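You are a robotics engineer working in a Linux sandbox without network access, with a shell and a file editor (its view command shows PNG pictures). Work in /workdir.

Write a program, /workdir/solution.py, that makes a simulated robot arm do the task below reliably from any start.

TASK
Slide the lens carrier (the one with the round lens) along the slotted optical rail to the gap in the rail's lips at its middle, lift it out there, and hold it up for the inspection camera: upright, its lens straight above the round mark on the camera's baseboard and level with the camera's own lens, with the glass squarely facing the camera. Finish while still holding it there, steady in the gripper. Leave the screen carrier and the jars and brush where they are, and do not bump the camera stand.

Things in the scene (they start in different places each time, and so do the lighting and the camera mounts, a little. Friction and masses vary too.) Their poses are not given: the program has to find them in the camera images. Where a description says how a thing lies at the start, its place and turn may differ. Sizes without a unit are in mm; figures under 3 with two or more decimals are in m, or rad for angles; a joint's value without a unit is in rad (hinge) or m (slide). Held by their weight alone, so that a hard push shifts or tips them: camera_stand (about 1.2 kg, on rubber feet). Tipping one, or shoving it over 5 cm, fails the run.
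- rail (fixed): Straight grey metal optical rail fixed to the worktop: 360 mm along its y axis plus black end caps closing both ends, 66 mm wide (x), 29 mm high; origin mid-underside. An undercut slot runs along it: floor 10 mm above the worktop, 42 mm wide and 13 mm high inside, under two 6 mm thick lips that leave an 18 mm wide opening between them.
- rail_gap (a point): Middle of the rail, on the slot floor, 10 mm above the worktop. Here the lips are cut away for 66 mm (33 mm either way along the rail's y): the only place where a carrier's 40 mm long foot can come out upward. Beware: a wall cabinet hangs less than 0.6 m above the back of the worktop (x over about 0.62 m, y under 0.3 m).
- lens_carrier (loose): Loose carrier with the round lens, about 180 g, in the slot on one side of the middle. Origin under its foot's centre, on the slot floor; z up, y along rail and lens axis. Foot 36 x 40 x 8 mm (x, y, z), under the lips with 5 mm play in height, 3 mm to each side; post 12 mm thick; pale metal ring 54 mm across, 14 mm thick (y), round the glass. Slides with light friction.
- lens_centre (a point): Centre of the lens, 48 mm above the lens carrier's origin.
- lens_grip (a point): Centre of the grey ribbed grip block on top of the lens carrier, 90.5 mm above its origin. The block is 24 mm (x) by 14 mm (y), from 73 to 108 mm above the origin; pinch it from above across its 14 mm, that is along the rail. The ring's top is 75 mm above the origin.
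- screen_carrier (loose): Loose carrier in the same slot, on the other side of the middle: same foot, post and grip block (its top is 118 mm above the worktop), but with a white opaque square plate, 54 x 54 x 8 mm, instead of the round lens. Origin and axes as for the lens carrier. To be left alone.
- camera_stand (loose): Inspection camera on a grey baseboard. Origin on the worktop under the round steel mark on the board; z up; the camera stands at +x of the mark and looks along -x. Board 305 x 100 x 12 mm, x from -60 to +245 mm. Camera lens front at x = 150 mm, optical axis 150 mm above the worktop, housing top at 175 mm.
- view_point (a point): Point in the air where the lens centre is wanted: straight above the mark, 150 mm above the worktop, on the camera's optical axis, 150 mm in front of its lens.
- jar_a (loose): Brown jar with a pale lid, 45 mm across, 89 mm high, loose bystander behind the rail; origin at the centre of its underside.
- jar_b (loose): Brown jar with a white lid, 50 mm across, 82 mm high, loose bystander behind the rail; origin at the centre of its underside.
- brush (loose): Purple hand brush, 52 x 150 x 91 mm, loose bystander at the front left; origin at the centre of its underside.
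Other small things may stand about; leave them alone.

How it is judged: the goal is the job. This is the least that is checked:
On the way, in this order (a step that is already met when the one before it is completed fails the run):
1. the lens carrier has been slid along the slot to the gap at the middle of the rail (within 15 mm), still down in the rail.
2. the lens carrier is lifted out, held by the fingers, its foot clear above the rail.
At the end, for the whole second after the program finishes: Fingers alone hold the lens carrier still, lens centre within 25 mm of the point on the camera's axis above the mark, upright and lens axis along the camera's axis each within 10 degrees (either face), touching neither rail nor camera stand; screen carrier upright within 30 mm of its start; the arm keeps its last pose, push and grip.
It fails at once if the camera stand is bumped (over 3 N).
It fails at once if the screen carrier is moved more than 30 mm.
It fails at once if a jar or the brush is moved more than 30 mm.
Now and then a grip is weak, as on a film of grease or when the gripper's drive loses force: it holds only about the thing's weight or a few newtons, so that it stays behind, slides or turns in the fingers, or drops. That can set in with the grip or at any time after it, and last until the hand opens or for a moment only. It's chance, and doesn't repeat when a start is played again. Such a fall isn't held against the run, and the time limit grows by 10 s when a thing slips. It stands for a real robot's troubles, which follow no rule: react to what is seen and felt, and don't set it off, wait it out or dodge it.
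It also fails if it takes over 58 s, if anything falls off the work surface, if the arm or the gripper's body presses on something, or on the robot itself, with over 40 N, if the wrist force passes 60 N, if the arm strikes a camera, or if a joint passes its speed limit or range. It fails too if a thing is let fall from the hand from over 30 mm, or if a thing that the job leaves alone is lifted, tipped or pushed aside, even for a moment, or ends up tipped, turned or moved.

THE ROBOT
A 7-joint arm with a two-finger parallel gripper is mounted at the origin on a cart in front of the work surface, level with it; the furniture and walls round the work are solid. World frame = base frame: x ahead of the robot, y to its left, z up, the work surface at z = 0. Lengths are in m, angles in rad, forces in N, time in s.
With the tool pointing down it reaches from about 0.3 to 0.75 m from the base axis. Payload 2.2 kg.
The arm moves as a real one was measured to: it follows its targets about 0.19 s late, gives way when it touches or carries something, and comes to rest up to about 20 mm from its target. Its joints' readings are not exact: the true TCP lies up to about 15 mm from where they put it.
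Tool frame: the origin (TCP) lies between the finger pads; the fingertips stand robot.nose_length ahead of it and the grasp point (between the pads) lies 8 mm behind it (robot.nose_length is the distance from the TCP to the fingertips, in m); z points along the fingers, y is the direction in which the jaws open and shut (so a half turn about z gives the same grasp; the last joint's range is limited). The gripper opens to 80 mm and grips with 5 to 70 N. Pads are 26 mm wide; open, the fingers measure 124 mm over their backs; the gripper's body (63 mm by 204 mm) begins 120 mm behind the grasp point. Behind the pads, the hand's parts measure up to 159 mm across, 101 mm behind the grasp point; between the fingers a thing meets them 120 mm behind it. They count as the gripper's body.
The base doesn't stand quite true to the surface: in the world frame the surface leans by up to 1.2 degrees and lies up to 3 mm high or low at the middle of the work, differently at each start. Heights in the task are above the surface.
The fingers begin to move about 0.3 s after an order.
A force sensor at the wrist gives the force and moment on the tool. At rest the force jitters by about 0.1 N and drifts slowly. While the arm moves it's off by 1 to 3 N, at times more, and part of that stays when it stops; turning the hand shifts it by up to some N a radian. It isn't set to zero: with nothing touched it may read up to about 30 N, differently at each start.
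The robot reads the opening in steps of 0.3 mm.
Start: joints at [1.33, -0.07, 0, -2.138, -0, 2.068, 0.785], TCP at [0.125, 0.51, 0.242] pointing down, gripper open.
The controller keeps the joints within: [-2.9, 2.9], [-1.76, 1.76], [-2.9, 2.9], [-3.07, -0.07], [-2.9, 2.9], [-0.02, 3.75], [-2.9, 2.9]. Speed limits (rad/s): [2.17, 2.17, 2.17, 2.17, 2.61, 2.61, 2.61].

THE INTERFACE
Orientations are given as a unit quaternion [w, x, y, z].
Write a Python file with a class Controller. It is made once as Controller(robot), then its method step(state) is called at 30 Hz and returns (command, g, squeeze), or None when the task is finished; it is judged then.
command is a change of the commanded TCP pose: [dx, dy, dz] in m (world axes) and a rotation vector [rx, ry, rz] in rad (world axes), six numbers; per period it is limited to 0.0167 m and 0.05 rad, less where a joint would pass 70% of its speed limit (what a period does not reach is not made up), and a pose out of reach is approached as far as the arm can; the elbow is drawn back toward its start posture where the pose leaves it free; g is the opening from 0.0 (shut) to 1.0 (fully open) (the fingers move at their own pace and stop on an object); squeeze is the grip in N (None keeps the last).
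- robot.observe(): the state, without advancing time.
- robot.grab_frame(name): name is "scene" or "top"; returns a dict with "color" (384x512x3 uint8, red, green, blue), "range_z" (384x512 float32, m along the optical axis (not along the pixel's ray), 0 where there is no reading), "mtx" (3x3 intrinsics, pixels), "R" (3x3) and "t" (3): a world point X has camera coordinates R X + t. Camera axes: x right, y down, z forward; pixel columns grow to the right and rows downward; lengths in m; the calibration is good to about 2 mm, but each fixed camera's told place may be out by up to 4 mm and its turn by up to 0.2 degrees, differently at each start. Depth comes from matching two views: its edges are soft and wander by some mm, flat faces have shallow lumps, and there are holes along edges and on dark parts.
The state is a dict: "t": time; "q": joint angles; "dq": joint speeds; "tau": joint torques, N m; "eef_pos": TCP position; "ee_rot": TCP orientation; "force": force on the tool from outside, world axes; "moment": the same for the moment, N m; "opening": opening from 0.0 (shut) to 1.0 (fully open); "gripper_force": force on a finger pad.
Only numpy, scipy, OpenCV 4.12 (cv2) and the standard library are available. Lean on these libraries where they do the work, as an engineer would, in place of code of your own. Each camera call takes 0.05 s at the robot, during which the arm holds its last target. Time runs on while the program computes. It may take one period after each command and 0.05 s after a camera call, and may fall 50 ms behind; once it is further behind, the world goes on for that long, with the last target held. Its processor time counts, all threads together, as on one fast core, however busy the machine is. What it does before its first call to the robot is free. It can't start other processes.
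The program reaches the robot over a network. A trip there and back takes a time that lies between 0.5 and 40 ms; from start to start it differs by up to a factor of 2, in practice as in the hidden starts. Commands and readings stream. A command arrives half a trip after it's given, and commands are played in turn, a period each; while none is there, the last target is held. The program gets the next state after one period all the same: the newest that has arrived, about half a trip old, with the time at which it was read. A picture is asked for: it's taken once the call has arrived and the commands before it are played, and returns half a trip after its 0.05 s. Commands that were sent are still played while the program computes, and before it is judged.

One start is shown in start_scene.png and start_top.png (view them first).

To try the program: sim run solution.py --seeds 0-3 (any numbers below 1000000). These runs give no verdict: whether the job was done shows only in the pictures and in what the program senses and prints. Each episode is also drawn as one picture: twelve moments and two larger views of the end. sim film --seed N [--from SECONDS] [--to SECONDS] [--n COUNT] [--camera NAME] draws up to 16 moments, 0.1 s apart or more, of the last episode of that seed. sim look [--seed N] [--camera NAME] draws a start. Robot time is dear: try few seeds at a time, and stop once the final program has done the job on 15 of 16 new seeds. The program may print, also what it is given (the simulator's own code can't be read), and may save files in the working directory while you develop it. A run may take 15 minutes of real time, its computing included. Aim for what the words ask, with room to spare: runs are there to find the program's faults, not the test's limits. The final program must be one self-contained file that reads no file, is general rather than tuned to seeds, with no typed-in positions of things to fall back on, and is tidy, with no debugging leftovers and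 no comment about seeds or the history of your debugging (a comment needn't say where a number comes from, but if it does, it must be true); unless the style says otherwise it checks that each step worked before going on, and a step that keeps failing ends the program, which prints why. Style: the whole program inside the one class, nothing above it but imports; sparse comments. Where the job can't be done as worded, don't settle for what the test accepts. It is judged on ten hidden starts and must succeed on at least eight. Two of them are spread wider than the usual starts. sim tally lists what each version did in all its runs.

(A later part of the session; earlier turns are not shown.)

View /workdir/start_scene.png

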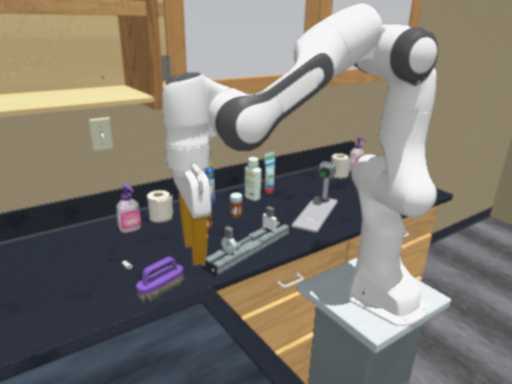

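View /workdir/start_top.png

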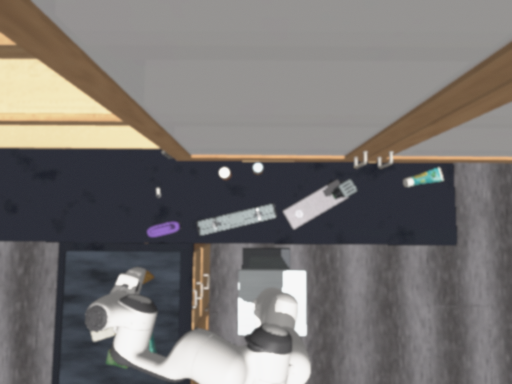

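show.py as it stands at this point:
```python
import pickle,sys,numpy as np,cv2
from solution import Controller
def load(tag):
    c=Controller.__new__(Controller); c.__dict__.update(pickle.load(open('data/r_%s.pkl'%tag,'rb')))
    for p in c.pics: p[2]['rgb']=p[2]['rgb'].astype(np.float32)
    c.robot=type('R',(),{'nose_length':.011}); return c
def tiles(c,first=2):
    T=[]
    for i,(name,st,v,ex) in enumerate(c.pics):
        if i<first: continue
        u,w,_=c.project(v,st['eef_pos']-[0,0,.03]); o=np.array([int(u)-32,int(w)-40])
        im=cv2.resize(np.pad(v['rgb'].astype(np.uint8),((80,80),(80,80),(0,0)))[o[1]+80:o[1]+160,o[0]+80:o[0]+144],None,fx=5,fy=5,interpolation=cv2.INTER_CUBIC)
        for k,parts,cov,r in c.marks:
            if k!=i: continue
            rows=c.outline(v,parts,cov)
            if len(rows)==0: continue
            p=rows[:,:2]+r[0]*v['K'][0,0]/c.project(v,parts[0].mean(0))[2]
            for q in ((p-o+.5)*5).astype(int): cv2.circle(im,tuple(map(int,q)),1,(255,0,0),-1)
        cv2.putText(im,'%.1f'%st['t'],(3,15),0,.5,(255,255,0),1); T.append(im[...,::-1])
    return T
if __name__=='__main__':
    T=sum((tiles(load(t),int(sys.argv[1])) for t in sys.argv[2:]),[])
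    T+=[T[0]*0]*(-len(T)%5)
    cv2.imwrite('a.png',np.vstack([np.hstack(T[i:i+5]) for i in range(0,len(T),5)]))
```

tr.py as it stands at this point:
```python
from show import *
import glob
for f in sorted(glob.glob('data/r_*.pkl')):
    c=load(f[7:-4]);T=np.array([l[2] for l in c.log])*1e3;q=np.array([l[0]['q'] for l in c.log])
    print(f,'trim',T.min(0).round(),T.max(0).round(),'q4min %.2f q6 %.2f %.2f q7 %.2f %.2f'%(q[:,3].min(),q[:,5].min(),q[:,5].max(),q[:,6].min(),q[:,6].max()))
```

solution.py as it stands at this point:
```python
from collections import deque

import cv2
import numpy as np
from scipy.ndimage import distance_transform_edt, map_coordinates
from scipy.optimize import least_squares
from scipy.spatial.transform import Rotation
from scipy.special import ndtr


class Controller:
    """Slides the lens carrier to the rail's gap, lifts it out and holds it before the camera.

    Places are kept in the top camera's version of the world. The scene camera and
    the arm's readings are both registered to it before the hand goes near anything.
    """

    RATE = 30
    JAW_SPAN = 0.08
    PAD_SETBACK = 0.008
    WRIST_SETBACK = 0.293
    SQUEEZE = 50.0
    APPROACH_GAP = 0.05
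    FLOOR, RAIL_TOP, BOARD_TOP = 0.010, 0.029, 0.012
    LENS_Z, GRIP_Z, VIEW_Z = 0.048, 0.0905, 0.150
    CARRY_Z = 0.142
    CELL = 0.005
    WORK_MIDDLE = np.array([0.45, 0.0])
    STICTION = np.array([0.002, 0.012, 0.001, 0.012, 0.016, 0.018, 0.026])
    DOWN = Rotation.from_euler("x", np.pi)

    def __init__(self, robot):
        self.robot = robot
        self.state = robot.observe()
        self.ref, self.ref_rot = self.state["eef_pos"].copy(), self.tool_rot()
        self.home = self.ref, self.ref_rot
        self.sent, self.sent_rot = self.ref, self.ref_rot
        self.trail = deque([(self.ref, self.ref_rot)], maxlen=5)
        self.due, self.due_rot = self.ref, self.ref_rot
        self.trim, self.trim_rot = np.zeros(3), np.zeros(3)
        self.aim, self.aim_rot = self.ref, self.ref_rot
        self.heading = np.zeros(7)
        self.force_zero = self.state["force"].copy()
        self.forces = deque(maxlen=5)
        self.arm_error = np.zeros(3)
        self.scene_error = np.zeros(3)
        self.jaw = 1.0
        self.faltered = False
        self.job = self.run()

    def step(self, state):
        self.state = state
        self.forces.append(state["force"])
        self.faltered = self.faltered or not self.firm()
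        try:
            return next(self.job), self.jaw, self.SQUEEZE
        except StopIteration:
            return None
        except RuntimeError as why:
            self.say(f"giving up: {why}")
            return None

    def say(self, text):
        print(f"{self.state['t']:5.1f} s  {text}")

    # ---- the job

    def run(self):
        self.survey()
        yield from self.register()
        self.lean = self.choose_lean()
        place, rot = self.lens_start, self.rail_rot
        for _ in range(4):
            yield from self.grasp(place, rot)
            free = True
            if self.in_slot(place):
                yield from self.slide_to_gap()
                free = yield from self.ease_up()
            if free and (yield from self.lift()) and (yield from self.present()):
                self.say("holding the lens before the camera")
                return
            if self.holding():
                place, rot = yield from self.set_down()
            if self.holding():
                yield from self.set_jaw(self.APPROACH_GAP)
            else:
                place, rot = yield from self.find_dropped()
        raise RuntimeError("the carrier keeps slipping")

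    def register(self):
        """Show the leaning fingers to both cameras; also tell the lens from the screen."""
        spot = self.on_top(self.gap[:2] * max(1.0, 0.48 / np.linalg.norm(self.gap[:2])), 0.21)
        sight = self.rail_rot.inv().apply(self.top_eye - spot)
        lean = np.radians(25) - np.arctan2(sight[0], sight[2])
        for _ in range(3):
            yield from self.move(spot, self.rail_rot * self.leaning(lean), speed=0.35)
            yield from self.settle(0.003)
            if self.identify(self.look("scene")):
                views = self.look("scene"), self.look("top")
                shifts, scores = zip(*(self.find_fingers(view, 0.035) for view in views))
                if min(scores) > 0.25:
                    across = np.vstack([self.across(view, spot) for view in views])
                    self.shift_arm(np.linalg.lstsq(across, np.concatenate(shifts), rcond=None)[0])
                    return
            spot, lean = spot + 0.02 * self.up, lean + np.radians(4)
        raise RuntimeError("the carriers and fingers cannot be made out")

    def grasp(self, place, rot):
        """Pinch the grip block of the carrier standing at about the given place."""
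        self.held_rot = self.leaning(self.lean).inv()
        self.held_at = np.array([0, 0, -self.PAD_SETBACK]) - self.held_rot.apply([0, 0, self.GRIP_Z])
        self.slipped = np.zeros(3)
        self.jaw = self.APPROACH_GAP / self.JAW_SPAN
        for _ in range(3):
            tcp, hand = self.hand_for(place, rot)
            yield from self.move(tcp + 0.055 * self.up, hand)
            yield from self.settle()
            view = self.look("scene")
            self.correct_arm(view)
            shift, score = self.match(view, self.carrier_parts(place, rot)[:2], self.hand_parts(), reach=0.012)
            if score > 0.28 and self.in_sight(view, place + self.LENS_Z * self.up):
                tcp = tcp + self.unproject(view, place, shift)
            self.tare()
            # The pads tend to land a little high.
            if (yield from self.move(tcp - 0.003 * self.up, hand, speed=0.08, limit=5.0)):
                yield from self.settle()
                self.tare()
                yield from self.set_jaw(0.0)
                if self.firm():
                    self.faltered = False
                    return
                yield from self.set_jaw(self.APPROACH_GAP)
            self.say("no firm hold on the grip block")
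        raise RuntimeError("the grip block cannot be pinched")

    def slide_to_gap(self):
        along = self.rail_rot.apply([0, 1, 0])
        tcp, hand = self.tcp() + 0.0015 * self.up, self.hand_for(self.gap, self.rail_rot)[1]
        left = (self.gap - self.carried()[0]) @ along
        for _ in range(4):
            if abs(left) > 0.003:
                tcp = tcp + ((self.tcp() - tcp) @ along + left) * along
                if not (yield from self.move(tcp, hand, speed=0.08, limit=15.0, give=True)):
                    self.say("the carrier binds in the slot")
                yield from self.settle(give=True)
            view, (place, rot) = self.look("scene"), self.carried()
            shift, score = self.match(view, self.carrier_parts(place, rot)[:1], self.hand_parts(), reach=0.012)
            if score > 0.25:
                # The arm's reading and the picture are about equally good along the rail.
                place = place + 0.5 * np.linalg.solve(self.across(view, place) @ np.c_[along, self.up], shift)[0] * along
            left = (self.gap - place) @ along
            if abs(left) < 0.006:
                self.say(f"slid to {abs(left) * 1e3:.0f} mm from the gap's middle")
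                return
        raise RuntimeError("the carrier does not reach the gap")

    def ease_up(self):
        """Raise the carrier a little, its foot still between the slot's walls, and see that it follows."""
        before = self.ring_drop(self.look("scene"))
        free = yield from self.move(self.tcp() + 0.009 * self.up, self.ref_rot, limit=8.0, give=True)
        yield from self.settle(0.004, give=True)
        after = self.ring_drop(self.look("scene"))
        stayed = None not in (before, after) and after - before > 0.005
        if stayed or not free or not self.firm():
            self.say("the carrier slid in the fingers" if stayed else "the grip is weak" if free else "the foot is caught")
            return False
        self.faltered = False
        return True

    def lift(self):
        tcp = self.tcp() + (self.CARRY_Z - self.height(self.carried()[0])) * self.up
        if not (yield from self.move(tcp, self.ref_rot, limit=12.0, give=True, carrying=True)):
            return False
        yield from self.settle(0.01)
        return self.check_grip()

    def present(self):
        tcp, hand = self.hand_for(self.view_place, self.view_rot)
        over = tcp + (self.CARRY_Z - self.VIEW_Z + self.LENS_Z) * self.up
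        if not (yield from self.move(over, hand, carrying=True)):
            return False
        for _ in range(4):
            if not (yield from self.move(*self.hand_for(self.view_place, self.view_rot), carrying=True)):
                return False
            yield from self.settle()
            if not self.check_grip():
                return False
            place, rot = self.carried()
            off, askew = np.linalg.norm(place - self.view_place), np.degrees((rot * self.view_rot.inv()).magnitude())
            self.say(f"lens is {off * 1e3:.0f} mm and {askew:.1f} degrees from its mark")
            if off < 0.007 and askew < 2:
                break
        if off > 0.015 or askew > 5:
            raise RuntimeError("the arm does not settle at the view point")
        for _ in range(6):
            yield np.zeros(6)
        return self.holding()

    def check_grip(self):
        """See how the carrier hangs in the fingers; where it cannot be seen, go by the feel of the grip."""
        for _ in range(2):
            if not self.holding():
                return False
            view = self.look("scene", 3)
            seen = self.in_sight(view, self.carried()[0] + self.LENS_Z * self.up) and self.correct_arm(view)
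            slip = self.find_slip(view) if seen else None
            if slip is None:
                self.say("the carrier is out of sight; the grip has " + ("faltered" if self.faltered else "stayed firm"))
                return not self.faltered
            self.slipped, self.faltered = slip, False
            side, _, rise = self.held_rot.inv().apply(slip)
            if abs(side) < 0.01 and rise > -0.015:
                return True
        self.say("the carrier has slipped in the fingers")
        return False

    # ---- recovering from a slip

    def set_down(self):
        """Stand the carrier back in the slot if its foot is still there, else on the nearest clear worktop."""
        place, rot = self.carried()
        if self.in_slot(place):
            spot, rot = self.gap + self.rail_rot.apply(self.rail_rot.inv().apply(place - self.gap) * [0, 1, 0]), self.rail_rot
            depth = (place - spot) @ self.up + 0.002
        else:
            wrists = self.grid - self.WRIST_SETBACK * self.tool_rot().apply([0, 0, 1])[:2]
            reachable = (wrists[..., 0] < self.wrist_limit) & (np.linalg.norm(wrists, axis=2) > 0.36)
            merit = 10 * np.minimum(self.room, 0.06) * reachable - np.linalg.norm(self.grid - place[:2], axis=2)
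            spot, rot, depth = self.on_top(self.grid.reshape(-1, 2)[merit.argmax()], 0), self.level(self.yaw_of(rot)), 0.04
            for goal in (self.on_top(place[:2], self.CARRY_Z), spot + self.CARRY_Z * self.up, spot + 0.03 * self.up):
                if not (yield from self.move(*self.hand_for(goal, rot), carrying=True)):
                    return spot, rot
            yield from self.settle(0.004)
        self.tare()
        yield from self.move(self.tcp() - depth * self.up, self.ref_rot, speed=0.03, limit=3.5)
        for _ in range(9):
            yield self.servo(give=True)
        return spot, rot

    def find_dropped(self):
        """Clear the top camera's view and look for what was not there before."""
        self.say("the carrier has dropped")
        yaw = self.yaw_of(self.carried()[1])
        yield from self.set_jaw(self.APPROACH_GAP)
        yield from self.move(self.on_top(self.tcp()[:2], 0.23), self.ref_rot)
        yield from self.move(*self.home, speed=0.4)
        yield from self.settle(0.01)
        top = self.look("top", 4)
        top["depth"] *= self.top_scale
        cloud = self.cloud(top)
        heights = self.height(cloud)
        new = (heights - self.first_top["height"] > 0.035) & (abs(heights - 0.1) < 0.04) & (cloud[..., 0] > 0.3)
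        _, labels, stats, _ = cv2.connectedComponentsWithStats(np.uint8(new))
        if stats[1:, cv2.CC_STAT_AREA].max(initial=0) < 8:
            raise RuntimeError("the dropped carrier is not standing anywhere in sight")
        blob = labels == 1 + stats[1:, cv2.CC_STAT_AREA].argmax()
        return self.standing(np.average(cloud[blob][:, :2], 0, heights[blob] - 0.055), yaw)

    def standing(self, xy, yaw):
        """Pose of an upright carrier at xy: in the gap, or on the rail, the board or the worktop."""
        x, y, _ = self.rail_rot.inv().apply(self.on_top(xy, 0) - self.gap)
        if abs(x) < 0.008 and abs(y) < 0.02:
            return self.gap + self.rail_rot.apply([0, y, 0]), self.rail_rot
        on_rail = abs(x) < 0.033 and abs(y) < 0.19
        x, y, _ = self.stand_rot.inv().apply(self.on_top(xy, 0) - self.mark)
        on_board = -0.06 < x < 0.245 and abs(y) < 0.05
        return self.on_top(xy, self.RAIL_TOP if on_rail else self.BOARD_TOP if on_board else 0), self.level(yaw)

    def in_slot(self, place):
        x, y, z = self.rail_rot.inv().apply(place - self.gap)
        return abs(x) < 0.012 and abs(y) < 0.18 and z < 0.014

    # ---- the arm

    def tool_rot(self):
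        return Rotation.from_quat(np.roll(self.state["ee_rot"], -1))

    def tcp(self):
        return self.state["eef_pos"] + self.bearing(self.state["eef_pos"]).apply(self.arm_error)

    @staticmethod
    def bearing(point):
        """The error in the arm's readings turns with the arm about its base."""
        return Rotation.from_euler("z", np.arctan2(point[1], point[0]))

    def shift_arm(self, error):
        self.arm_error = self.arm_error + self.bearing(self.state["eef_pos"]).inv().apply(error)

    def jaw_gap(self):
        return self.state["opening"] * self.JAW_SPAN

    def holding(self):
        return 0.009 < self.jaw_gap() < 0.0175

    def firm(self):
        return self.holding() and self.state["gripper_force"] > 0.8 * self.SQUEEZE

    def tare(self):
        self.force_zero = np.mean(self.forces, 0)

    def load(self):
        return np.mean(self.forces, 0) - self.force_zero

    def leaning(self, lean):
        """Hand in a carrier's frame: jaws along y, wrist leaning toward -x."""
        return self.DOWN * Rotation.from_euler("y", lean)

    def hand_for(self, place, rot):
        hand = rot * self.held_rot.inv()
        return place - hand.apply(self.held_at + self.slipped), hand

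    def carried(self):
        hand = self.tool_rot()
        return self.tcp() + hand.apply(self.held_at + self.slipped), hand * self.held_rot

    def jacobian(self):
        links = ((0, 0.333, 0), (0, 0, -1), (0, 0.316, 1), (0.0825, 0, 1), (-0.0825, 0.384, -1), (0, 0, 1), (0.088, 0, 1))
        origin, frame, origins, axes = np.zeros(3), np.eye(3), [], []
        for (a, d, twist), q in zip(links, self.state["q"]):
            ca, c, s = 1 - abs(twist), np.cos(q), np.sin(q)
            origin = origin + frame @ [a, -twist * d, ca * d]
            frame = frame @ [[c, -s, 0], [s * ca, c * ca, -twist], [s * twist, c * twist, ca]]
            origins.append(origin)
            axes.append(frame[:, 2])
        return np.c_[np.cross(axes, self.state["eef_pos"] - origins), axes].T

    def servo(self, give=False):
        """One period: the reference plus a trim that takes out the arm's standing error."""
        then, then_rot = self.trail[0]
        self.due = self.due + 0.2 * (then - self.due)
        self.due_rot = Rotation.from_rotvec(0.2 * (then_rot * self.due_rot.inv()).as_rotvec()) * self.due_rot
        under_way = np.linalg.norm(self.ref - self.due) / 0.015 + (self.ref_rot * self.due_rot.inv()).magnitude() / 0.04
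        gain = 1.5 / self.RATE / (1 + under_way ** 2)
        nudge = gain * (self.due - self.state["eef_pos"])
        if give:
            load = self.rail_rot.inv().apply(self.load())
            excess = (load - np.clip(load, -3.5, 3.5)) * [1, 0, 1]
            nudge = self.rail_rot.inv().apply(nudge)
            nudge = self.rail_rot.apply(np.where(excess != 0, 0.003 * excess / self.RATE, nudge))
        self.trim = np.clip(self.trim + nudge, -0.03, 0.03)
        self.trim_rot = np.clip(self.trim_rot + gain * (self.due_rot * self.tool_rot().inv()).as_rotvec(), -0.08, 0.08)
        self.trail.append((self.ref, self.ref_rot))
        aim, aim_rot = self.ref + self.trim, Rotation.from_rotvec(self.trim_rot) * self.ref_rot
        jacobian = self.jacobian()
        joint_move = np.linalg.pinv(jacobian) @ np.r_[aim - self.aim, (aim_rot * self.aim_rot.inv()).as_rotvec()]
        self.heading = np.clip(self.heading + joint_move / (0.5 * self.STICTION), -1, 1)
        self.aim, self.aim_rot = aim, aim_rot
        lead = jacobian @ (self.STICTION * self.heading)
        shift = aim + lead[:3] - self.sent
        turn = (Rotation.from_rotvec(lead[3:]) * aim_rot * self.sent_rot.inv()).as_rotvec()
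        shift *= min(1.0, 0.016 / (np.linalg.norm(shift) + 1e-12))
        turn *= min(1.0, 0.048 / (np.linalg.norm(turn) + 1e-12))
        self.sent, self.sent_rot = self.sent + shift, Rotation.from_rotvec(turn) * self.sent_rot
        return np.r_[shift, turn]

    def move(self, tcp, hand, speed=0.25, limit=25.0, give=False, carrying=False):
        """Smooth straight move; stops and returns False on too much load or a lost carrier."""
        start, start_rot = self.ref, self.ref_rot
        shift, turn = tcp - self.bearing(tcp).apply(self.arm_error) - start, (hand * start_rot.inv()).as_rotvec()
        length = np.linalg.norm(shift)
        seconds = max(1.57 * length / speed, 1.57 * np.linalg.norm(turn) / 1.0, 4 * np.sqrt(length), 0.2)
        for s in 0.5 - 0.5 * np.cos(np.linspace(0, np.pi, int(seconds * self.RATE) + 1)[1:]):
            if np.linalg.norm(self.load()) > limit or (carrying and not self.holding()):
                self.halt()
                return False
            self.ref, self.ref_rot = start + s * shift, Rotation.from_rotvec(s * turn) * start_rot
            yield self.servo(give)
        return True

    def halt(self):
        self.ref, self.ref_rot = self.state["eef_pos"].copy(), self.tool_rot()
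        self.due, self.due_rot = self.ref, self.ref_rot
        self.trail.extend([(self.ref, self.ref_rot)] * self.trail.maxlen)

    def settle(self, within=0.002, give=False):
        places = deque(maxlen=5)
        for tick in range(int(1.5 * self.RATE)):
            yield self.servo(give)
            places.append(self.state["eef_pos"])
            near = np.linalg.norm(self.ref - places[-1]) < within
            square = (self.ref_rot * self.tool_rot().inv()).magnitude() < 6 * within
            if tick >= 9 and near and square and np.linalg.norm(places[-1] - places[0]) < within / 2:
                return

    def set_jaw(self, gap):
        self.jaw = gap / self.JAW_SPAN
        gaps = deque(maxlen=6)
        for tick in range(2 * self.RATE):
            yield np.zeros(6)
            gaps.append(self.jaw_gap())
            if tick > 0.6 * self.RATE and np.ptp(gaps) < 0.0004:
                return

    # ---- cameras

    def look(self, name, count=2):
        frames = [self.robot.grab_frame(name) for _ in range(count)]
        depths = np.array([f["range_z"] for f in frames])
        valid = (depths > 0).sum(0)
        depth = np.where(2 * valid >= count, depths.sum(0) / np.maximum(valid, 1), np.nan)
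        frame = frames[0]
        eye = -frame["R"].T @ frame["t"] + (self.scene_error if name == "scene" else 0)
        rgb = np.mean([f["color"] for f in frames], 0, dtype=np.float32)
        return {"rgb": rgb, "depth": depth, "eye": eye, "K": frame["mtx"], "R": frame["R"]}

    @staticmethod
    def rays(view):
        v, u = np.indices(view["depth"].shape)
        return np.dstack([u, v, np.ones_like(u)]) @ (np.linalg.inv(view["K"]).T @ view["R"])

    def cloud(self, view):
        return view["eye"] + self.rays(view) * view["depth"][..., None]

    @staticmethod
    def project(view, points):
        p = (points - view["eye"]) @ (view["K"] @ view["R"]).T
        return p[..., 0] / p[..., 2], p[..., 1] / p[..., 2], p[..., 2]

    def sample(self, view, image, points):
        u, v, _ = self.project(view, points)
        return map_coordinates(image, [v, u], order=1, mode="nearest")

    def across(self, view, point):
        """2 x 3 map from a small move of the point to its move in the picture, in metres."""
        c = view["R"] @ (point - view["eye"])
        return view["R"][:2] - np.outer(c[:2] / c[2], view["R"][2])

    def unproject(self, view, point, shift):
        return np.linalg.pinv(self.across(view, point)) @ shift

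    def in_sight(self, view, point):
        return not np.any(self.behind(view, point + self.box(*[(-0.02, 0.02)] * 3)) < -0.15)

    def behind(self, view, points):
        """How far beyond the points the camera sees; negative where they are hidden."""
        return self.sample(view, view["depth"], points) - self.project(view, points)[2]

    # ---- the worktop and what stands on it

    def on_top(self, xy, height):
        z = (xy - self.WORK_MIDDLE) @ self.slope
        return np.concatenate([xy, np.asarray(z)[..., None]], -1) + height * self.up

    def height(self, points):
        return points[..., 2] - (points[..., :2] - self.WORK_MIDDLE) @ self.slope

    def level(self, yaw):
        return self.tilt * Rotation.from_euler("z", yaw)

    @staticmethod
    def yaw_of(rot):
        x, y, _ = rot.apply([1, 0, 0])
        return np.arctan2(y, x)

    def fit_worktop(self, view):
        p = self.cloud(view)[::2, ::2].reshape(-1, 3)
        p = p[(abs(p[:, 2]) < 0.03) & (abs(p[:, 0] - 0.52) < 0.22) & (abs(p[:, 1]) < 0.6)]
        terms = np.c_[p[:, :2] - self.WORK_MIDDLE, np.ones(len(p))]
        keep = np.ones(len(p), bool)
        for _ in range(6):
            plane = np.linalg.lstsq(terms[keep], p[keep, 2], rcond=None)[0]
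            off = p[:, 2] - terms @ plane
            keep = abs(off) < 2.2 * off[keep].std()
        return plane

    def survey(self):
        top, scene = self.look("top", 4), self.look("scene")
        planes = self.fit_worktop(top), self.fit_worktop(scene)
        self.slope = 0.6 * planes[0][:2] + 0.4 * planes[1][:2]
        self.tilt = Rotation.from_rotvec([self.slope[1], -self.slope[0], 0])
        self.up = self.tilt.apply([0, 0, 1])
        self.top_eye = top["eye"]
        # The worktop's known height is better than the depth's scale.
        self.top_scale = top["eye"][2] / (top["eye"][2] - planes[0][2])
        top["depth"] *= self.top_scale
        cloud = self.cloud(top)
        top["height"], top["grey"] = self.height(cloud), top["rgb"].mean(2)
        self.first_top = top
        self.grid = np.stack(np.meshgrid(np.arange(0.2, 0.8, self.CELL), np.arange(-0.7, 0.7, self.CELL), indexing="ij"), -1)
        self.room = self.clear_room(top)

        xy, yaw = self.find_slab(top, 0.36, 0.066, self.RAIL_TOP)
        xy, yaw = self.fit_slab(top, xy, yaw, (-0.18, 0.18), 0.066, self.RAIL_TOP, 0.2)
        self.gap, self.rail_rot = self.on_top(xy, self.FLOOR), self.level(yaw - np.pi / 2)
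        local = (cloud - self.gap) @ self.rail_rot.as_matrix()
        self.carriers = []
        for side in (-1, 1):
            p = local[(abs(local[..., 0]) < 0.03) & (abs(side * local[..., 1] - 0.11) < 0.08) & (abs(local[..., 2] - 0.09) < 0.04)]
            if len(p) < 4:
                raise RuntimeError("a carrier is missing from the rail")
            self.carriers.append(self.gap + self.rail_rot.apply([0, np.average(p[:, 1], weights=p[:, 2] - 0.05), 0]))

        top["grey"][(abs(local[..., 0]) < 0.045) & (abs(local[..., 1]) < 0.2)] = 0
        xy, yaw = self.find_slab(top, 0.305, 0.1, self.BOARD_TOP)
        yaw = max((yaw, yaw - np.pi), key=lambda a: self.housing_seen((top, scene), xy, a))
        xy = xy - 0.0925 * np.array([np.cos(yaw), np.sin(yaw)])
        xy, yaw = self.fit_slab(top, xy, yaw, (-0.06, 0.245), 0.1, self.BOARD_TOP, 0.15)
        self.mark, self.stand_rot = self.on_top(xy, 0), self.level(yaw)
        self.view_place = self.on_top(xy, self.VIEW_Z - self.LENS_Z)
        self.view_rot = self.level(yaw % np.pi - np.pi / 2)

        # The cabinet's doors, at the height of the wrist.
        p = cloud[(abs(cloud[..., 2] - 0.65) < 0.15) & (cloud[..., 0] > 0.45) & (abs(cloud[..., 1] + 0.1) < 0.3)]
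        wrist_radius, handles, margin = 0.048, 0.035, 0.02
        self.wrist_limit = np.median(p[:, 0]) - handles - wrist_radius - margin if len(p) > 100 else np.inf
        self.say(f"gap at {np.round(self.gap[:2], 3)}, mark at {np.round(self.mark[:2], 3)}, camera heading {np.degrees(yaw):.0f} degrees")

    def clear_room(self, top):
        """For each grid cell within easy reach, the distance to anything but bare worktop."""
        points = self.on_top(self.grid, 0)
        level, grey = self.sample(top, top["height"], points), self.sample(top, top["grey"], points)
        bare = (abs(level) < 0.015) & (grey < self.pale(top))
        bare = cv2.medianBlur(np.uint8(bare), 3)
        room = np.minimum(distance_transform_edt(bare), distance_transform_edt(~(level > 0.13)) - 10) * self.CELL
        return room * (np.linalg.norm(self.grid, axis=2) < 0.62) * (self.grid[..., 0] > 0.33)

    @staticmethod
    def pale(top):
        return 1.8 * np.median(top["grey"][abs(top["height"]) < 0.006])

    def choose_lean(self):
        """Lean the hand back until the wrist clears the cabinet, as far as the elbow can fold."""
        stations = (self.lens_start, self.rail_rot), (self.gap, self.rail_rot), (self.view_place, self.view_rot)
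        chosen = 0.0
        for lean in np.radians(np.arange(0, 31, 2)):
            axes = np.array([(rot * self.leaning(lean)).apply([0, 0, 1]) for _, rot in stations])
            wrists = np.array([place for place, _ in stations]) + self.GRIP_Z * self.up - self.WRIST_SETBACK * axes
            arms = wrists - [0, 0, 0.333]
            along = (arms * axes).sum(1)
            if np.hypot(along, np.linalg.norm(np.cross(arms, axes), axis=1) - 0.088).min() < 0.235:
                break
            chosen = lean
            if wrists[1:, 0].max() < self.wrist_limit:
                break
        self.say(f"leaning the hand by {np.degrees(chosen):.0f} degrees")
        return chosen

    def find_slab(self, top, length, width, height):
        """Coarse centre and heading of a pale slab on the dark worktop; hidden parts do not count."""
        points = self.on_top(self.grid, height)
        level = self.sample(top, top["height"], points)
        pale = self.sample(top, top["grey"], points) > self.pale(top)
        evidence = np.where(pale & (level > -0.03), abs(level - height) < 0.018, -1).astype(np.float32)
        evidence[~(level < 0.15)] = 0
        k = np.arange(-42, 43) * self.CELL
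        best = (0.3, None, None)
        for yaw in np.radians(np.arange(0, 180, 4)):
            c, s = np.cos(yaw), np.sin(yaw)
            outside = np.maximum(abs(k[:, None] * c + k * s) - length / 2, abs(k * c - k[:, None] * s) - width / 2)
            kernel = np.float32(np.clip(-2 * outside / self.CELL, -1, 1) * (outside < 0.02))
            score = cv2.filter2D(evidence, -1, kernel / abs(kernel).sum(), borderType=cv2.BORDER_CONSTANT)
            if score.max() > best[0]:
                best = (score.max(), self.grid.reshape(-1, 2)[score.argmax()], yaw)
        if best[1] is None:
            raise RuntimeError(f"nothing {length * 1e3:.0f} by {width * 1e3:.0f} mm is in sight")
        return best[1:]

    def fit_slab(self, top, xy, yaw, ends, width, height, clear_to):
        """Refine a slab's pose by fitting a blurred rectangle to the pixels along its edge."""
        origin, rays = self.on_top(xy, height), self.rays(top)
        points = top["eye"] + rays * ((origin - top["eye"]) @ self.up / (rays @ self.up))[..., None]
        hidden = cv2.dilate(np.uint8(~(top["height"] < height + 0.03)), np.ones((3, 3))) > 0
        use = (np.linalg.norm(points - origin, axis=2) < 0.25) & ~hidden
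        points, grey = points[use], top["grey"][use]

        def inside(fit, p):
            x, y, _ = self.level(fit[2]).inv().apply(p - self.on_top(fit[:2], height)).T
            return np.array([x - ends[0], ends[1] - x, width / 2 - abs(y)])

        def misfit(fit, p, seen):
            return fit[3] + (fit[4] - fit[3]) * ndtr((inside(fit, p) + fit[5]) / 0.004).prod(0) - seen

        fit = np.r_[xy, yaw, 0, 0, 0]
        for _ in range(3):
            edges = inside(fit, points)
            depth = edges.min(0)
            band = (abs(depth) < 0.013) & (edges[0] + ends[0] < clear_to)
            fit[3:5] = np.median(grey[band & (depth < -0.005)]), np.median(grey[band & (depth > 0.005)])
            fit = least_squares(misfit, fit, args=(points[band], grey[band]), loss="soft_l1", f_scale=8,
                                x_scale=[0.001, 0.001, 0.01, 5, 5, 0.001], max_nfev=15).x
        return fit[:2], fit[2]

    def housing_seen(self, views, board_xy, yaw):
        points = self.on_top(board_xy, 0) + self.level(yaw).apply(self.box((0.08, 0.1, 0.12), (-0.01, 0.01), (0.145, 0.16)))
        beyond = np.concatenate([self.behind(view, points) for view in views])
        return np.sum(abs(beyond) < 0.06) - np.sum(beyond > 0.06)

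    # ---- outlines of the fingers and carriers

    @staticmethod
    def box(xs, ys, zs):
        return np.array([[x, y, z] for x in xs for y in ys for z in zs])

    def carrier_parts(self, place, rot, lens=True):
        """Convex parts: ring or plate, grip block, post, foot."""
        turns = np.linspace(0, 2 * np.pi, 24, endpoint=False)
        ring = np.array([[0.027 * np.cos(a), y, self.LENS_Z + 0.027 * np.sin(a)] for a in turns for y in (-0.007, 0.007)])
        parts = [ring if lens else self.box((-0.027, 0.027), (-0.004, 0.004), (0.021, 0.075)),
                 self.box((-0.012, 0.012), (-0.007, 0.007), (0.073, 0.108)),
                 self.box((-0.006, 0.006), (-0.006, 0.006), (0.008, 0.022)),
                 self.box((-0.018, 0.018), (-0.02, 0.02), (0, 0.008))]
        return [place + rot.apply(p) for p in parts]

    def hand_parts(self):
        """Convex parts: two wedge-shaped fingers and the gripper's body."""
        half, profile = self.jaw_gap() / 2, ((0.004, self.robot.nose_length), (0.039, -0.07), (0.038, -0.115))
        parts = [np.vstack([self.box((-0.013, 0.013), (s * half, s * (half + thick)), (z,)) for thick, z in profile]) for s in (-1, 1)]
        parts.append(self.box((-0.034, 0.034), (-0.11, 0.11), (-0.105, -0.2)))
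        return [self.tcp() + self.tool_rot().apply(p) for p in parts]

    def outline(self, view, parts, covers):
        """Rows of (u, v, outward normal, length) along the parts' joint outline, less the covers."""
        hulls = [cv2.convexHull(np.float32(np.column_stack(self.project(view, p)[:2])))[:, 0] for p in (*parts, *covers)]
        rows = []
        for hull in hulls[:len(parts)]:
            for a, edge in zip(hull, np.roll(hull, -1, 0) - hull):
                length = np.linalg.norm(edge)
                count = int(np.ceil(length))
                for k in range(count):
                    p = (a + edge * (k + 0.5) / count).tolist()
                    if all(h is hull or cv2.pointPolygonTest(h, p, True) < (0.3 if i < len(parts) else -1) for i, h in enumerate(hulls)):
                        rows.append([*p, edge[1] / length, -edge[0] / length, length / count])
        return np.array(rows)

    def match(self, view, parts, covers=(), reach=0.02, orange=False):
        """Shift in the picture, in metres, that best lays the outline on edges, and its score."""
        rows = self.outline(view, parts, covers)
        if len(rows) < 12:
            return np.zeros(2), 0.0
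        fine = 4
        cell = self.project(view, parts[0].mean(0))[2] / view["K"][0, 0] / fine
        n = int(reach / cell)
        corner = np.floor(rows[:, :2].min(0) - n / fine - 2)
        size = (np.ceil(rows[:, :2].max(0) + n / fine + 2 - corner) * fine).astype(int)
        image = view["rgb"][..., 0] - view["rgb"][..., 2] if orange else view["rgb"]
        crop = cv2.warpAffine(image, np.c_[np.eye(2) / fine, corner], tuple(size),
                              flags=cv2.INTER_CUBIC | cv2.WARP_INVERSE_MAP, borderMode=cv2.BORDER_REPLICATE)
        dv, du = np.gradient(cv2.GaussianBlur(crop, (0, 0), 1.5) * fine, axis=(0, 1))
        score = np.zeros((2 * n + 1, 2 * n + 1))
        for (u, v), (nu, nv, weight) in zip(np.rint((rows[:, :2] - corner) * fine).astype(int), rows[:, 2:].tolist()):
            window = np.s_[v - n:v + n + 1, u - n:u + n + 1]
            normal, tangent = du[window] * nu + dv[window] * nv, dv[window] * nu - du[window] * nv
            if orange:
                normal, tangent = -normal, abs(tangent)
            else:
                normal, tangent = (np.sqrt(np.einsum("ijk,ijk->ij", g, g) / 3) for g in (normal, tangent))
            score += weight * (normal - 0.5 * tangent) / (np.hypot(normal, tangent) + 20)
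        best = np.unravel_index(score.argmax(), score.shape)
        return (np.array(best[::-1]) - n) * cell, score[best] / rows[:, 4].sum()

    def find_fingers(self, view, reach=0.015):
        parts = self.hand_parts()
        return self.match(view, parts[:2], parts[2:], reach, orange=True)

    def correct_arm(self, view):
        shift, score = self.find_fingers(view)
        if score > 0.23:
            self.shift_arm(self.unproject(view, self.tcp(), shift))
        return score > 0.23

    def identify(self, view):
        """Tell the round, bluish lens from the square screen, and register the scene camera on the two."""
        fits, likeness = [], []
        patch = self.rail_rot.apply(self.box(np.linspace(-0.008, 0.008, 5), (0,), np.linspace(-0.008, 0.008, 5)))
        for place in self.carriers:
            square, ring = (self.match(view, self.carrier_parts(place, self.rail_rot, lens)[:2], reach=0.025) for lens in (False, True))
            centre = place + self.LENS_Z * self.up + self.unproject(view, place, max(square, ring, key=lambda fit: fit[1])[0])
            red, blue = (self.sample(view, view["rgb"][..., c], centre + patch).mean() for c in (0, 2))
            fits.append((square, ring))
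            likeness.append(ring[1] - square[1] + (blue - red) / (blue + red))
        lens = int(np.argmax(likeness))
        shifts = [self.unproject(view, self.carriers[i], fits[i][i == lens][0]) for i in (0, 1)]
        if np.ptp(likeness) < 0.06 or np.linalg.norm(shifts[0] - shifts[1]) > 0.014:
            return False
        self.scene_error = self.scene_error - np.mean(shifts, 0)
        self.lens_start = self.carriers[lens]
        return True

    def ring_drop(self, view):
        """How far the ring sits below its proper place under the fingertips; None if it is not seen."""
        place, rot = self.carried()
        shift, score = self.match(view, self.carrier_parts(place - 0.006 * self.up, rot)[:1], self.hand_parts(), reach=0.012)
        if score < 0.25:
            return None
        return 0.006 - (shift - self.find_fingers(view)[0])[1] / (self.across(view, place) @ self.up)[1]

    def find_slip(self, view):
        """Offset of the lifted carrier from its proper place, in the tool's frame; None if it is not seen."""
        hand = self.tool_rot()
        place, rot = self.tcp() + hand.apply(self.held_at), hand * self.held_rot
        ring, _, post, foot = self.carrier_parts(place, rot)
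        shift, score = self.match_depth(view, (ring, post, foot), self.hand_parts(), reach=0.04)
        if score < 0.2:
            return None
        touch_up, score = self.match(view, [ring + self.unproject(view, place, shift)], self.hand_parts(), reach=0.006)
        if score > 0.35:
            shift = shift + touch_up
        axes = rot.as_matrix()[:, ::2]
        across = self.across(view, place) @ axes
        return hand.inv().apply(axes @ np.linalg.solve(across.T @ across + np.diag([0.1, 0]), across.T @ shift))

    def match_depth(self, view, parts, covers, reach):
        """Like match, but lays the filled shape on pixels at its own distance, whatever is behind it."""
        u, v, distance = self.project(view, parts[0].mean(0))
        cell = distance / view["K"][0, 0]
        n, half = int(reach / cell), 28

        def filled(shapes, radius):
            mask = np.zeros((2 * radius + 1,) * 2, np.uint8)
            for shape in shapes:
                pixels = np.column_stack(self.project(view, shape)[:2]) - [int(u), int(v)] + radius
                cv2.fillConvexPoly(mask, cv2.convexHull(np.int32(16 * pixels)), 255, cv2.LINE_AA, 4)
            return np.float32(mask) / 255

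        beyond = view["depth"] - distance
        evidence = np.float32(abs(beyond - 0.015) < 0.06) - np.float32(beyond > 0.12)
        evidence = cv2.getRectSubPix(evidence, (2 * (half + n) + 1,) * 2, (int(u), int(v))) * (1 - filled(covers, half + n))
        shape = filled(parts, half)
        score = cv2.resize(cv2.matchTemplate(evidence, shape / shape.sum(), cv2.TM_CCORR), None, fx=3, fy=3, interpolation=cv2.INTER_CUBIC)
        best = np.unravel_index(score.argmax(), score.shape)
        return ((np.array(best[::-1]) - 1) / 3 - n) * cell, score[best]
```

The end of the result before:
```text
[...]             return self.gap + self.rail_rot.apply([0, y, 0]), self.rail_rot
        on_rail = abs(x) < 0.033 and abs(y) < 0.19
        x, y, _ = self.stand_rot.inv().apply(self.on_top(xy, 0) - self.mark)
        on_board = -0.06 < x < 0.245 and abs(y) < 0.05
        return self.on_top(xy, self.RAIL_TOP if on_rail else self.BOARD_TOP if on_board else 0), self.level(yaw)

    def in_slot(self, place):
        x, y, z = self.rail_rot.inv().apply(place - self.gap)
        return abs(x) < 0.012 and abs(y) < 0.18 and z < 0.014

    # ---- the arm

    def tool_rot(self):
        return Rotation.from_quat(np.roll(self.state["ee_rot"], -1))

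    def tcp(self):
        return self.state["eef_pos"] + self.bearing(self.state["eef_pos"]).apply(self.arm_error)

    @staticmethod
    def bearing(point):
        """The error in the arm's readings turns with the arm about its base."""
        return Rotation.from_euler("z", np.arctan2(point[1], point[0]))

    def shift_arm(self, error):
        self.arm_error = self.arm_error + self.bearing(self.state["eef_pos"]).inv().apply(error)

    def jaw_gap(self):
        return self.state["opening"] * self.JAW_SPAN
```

```bash
cd /workdir; python3 - <<'E'
s=open('solution.py').read()
def rep(a,b):
    global s
    assert s.count(a)==1,a
    s=s.replace(a,b)
def between(a,b,new):
    global s
    i=s.index(a);j=s.index(b,i) if b else len(s)
    s=s[:i]+new+s[j:]
rep('gain = 1.5 /','gain = 1.2 /')
between('    def settle(','    def set_jaw','''    def settle(self, within=0.002, give=False):
        """Work the standing error down, then hold the target until the arm is at rest."""
        places = deque(maxlen=5)
        trimming = True
        for tick in range(int(2.2 * self.RATE)):
            yield self.servo(give) if trimming else np.zeros(6)
            places.append(self.state["eef_pos"])
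            still = tick >= 9 and np.linalg.norm(places[-1] - places[0]) < 0.0008
            near = np.linalg.norm(self.ref - places[-1]) < within
            square = (self.ref_rot * self.tool_rot().inv()).magnitude() < 6 * within
            if still and (not trimming or (near and square)):
                return
            trimming = tick < 1.5 * self.RATE

''')
rep('''    def halt(self''','''    def travel(self, tcp, hand, speed=0.25):
        if not (yield from self.move(tcp, hand, speed)):
            raise RuntimeError("the hand has run into something")

    def halt(self''')
for a in ('self.move(spot, self.rail_rot','self.move(tcp + 0.055','self.move(self.on_top(self.tcp()','self.move(*self.home'):
    rep(a,a.replace('.move','.travel'))
rep('place, rot = yield from self.set_down()','place, rot = yield from self.set_down(in_slot=not free or self.in_slot(self.carried()[0]))')
rep('def set_down(self):','def set_down(self, in_slot):')
rep('''        if self.in_slot(place):
            spot, rot = self.gap''','''        if in_slot:
            spot, rot = self.gap''')
rep('''        for _ in range(6):
            yield np.zeros(6)
        return self.holding()
''','''        self.faltered = False
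        for _ in range(3):
            yield np.zeros(6)
        return self.holding() and (not self.faltered or self.check_grip())
''')
rep('''"""One period: the reference plus a trim that takes out the arm's standing error."""''','''"""One period: the reference, a trim for the standing error and a lead for the joints' friction.

        With give, the hand yields to loads across the slot instead of fighting them.
        """''')
rep('''degrees from its mark")''','''degrees from its goal, as far as can be told")''')
rep('''the dropped carrier is not standing anywhere in sight''','''the dropped carrier has toppled or is out of sight''')
open('solution.py','w').write(s)
E
cat > mk.py <<'E'
from show import *
import glob
T=[]
for f in sorted(glob.glob('data/r_*.pkl')):
    c=load(f[7:-4]);v=c.pics[0][2]
    g=np.stack(np.meshgrid(np.arange(-.08,.16,.0007),np.arange(-.07,.07,.0007),indexing='ij'),-1)
    p=c.mark+.012*c.up+c.stand_rot.apply(np.c_[g.reshape(-1,2),np.zeros(g.size//2)])
    im=c.sample(v,v['rgb'].mean(2),p).reshape(g.shape[:2]);m=np.median(im[80:150,60:140]);im=np.clip((im-m)*5+128,0,255).astype(np.uint8)
    im=cv2.cvtColor(im,cv2.COLOR_GRAY2BGR);cv2.drawMarker(im,(100,114),(0,0,255),0,12);cv2.rectangle(im,(29,29),(171,400),(0,255,0));T.append(im)
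cv2.imwrite('a.png',np.hstack(T))
E
python3 mk.py; sim run solution.py --seeds 200-207
```

View /workdir/a.png

```text
seed 200: ran (26.93 s, 0.91 s of it while the program computed)
  peaks (forces smoothed over 0.04 s; joint_speed as a share of its limit): {'wrist_N': 2.12, 'joint_speed': 0.31}
  printed:
      0.0 s  gap at [0.507 0.166], mark at [ 0.421 -0.389], camera heading -51 degrees
      4.8 s  leaning the hand by 8 degrees
     14.8 s  slid to 1 mm from the gap's middle
     25.2 s  the carrier is out of sight; the grip has stayed firm
     25.2 s  lens is 2 mm and 0.5 degrees from its goal, as far as can be told
     25.6 s  holding the lens before the camera
seed 201: ran (32.76 s, 0.73 s of it while the program computed)
  peaks (forces smoothed over 0.04 s; joint_speed as a share of its limit): {'wrist_N': 2.24, 'joint_speed': 0.29}
  printed:
      0.0 s  gap at [0.421 0.175], mark at [ 0.435 -0.227], camera heading -49 degrees
      5.5 s  leaning the hand by 0 degrees
     13.4 s  slid to 0 mm from the gap's middle
     14.6 s  the grip is weak
     22.9 s  slid to 1 mm from the gap's middle
     31.1 s  lens is 7 mm and 0.7 degrees from its goal, as far as can be told
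     31.4 s  holding the lens before the camera
seed 202: ran (23.24 s, 0.69 s of it while the program computed)
  peaks (forces smoothed over 0.04 s; joint_speed as a share of its limit): {'wrist_N': 2.07, 'joint_speed': 0.27}
  printed:
      0.0 s  gap at [0.433 0.052], mark at [ 0.374 -0.311], camera heading -53 degrees
      4.6 s  leaning the hand by 0 degrees
     13.3 s  slid to 0 mm from the gap's middle
     21.6 s  the carrier is out of sight; the grip has stayed firm
     21.6 s  lens is 4 mm and 0.6 degrees from its goal, as far as can be told
     21.9 s  holding the lens before the camera
seed 203: ran (25.7 s, 0.54 s of it while the program computed)
  peaks (forces smoothed over 0.04 s; joint_speed as a share of its limit): {'wrist_N': 3.22, 'joint_speed': 0.27}
  printed:
      0.0 s  gap at [0.505 0.137], mark at [ 0.48  -0.279], camera heading -62 degrees
      4.5 s  leaning the hand by 6 degrees
     14.6 s  slid to 0 mm from the gap's middle
     24.0 s  lens is 4 mm and 0.2 degrees from its goal, as far as can be told
     24.4 s  holding the lens before the camera
seed 204: ran (26.03 s, 0.47 s of it while the program computed)
  peaks (forces smoothed over 0.04 s; joint_speed as a share of its limit): {'wrist_N': 3.28, 'joint_speed': 0.38}
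  printed:
      0.0 s  gap at [0.471 0.291], mark at [ 0.454 -0.329], camera heading -62 degrees
      4.4 s  leaning the hand by 0 degrees
     13.2 s  slid to 0 mm from the gap's middle
     24.4 s  the carrier is out of sight; the grip has stayed firm
     24.4 s  lens is 3 mm and 0.6 degrees from its goal, as far as can be told
     24.7 s  holding the lens before the camera
seed 205: ran (25.91 s, 0.61 s of it while the program computed)
  peaks (forces smoothed over 0.04 s; joint_speed as a share of its limit): {'wrist_N': 3.0, 'joint_speed': 0.26}
  printed:
      0.0 s  gap at [0.471 0.145], mark at [ 0.431 -0.274], camera heading -60 degrees
      5.5 s  leaning the hand by 0 degrees
     15.3 s  slid to 2 mm from the gap's middle
     24.2 s  the carrier is out of sight; the grip has stayed firm
     24.2 s  lens is 1 mm and 0.1 degrees from its goal, as far as can be told
     24.6 s  holding the lens before the camera
seed 206: ran (23.34 s, 0.53 s of it while the program computed)
  peaks (forces smoothed over 0.04 s; joint_speed as a share of its limit): {'wrist_N': 2.01, 'joint_speed': 0.26}
  printed:
      0.0 s  gap at [0.449 0.084], mark at [ 0.398 -0.286], camera heading -59 degrees
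      4.3 s  leaning the hand by 0 degrees
     12.9 s  slid to 0 mm from the gap's middle
     21.7 s  the carrier is out of sight; the grip has stayed firm
     21.7 s  lens is 4 mm and 0.5 degrees from its goal, as far as can be told
     22.0 s  holding the lens before the camera
seed 207: ran (24.58 s, 0.53 s of it while the program computed)
  peaks (forces smoothed over 0.04 s; joint_speed as a share of its limit): {'wrist_N': 2.17, 'joint_speed': 0.24}
  printed:
      0.0 s  gap at [0.389 0.155], mark at [ 0.377 -0.352], camera heading -67 degrees
      5.3 s  leaning the hand by 0 degrees
     13.9 s  slid to 1 mm from the gap's middle
     22.9 s  the carrier is out of sight; the grip has stayed firm
     22.9 s  lens is 4 mm and 0.6 degrees from its goal, as far as can be told
     23.3 s  holding the lens before the camera
seed 200 drawn, picture: /workdir/pics/film_73_200.png
seed 201 drawn, picture: /workdir/pics/film_73_201.png
seed 202 drawn, picture: /workdir/pics/film_73_202.png
seed 203 drawn, picture: /workdir/pics/film_73_203.png
seed 204 drawn, picture: /workdir/pics/film_73_204.png
seed 205 drawn, picture: /workdir/pics/film_73_205.png
seed 206 drawn, picture: /workdir/pics/film_73_206.png
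seed 207 drawn, picture: /workdir/pics/film_73_207.png
8 run
```

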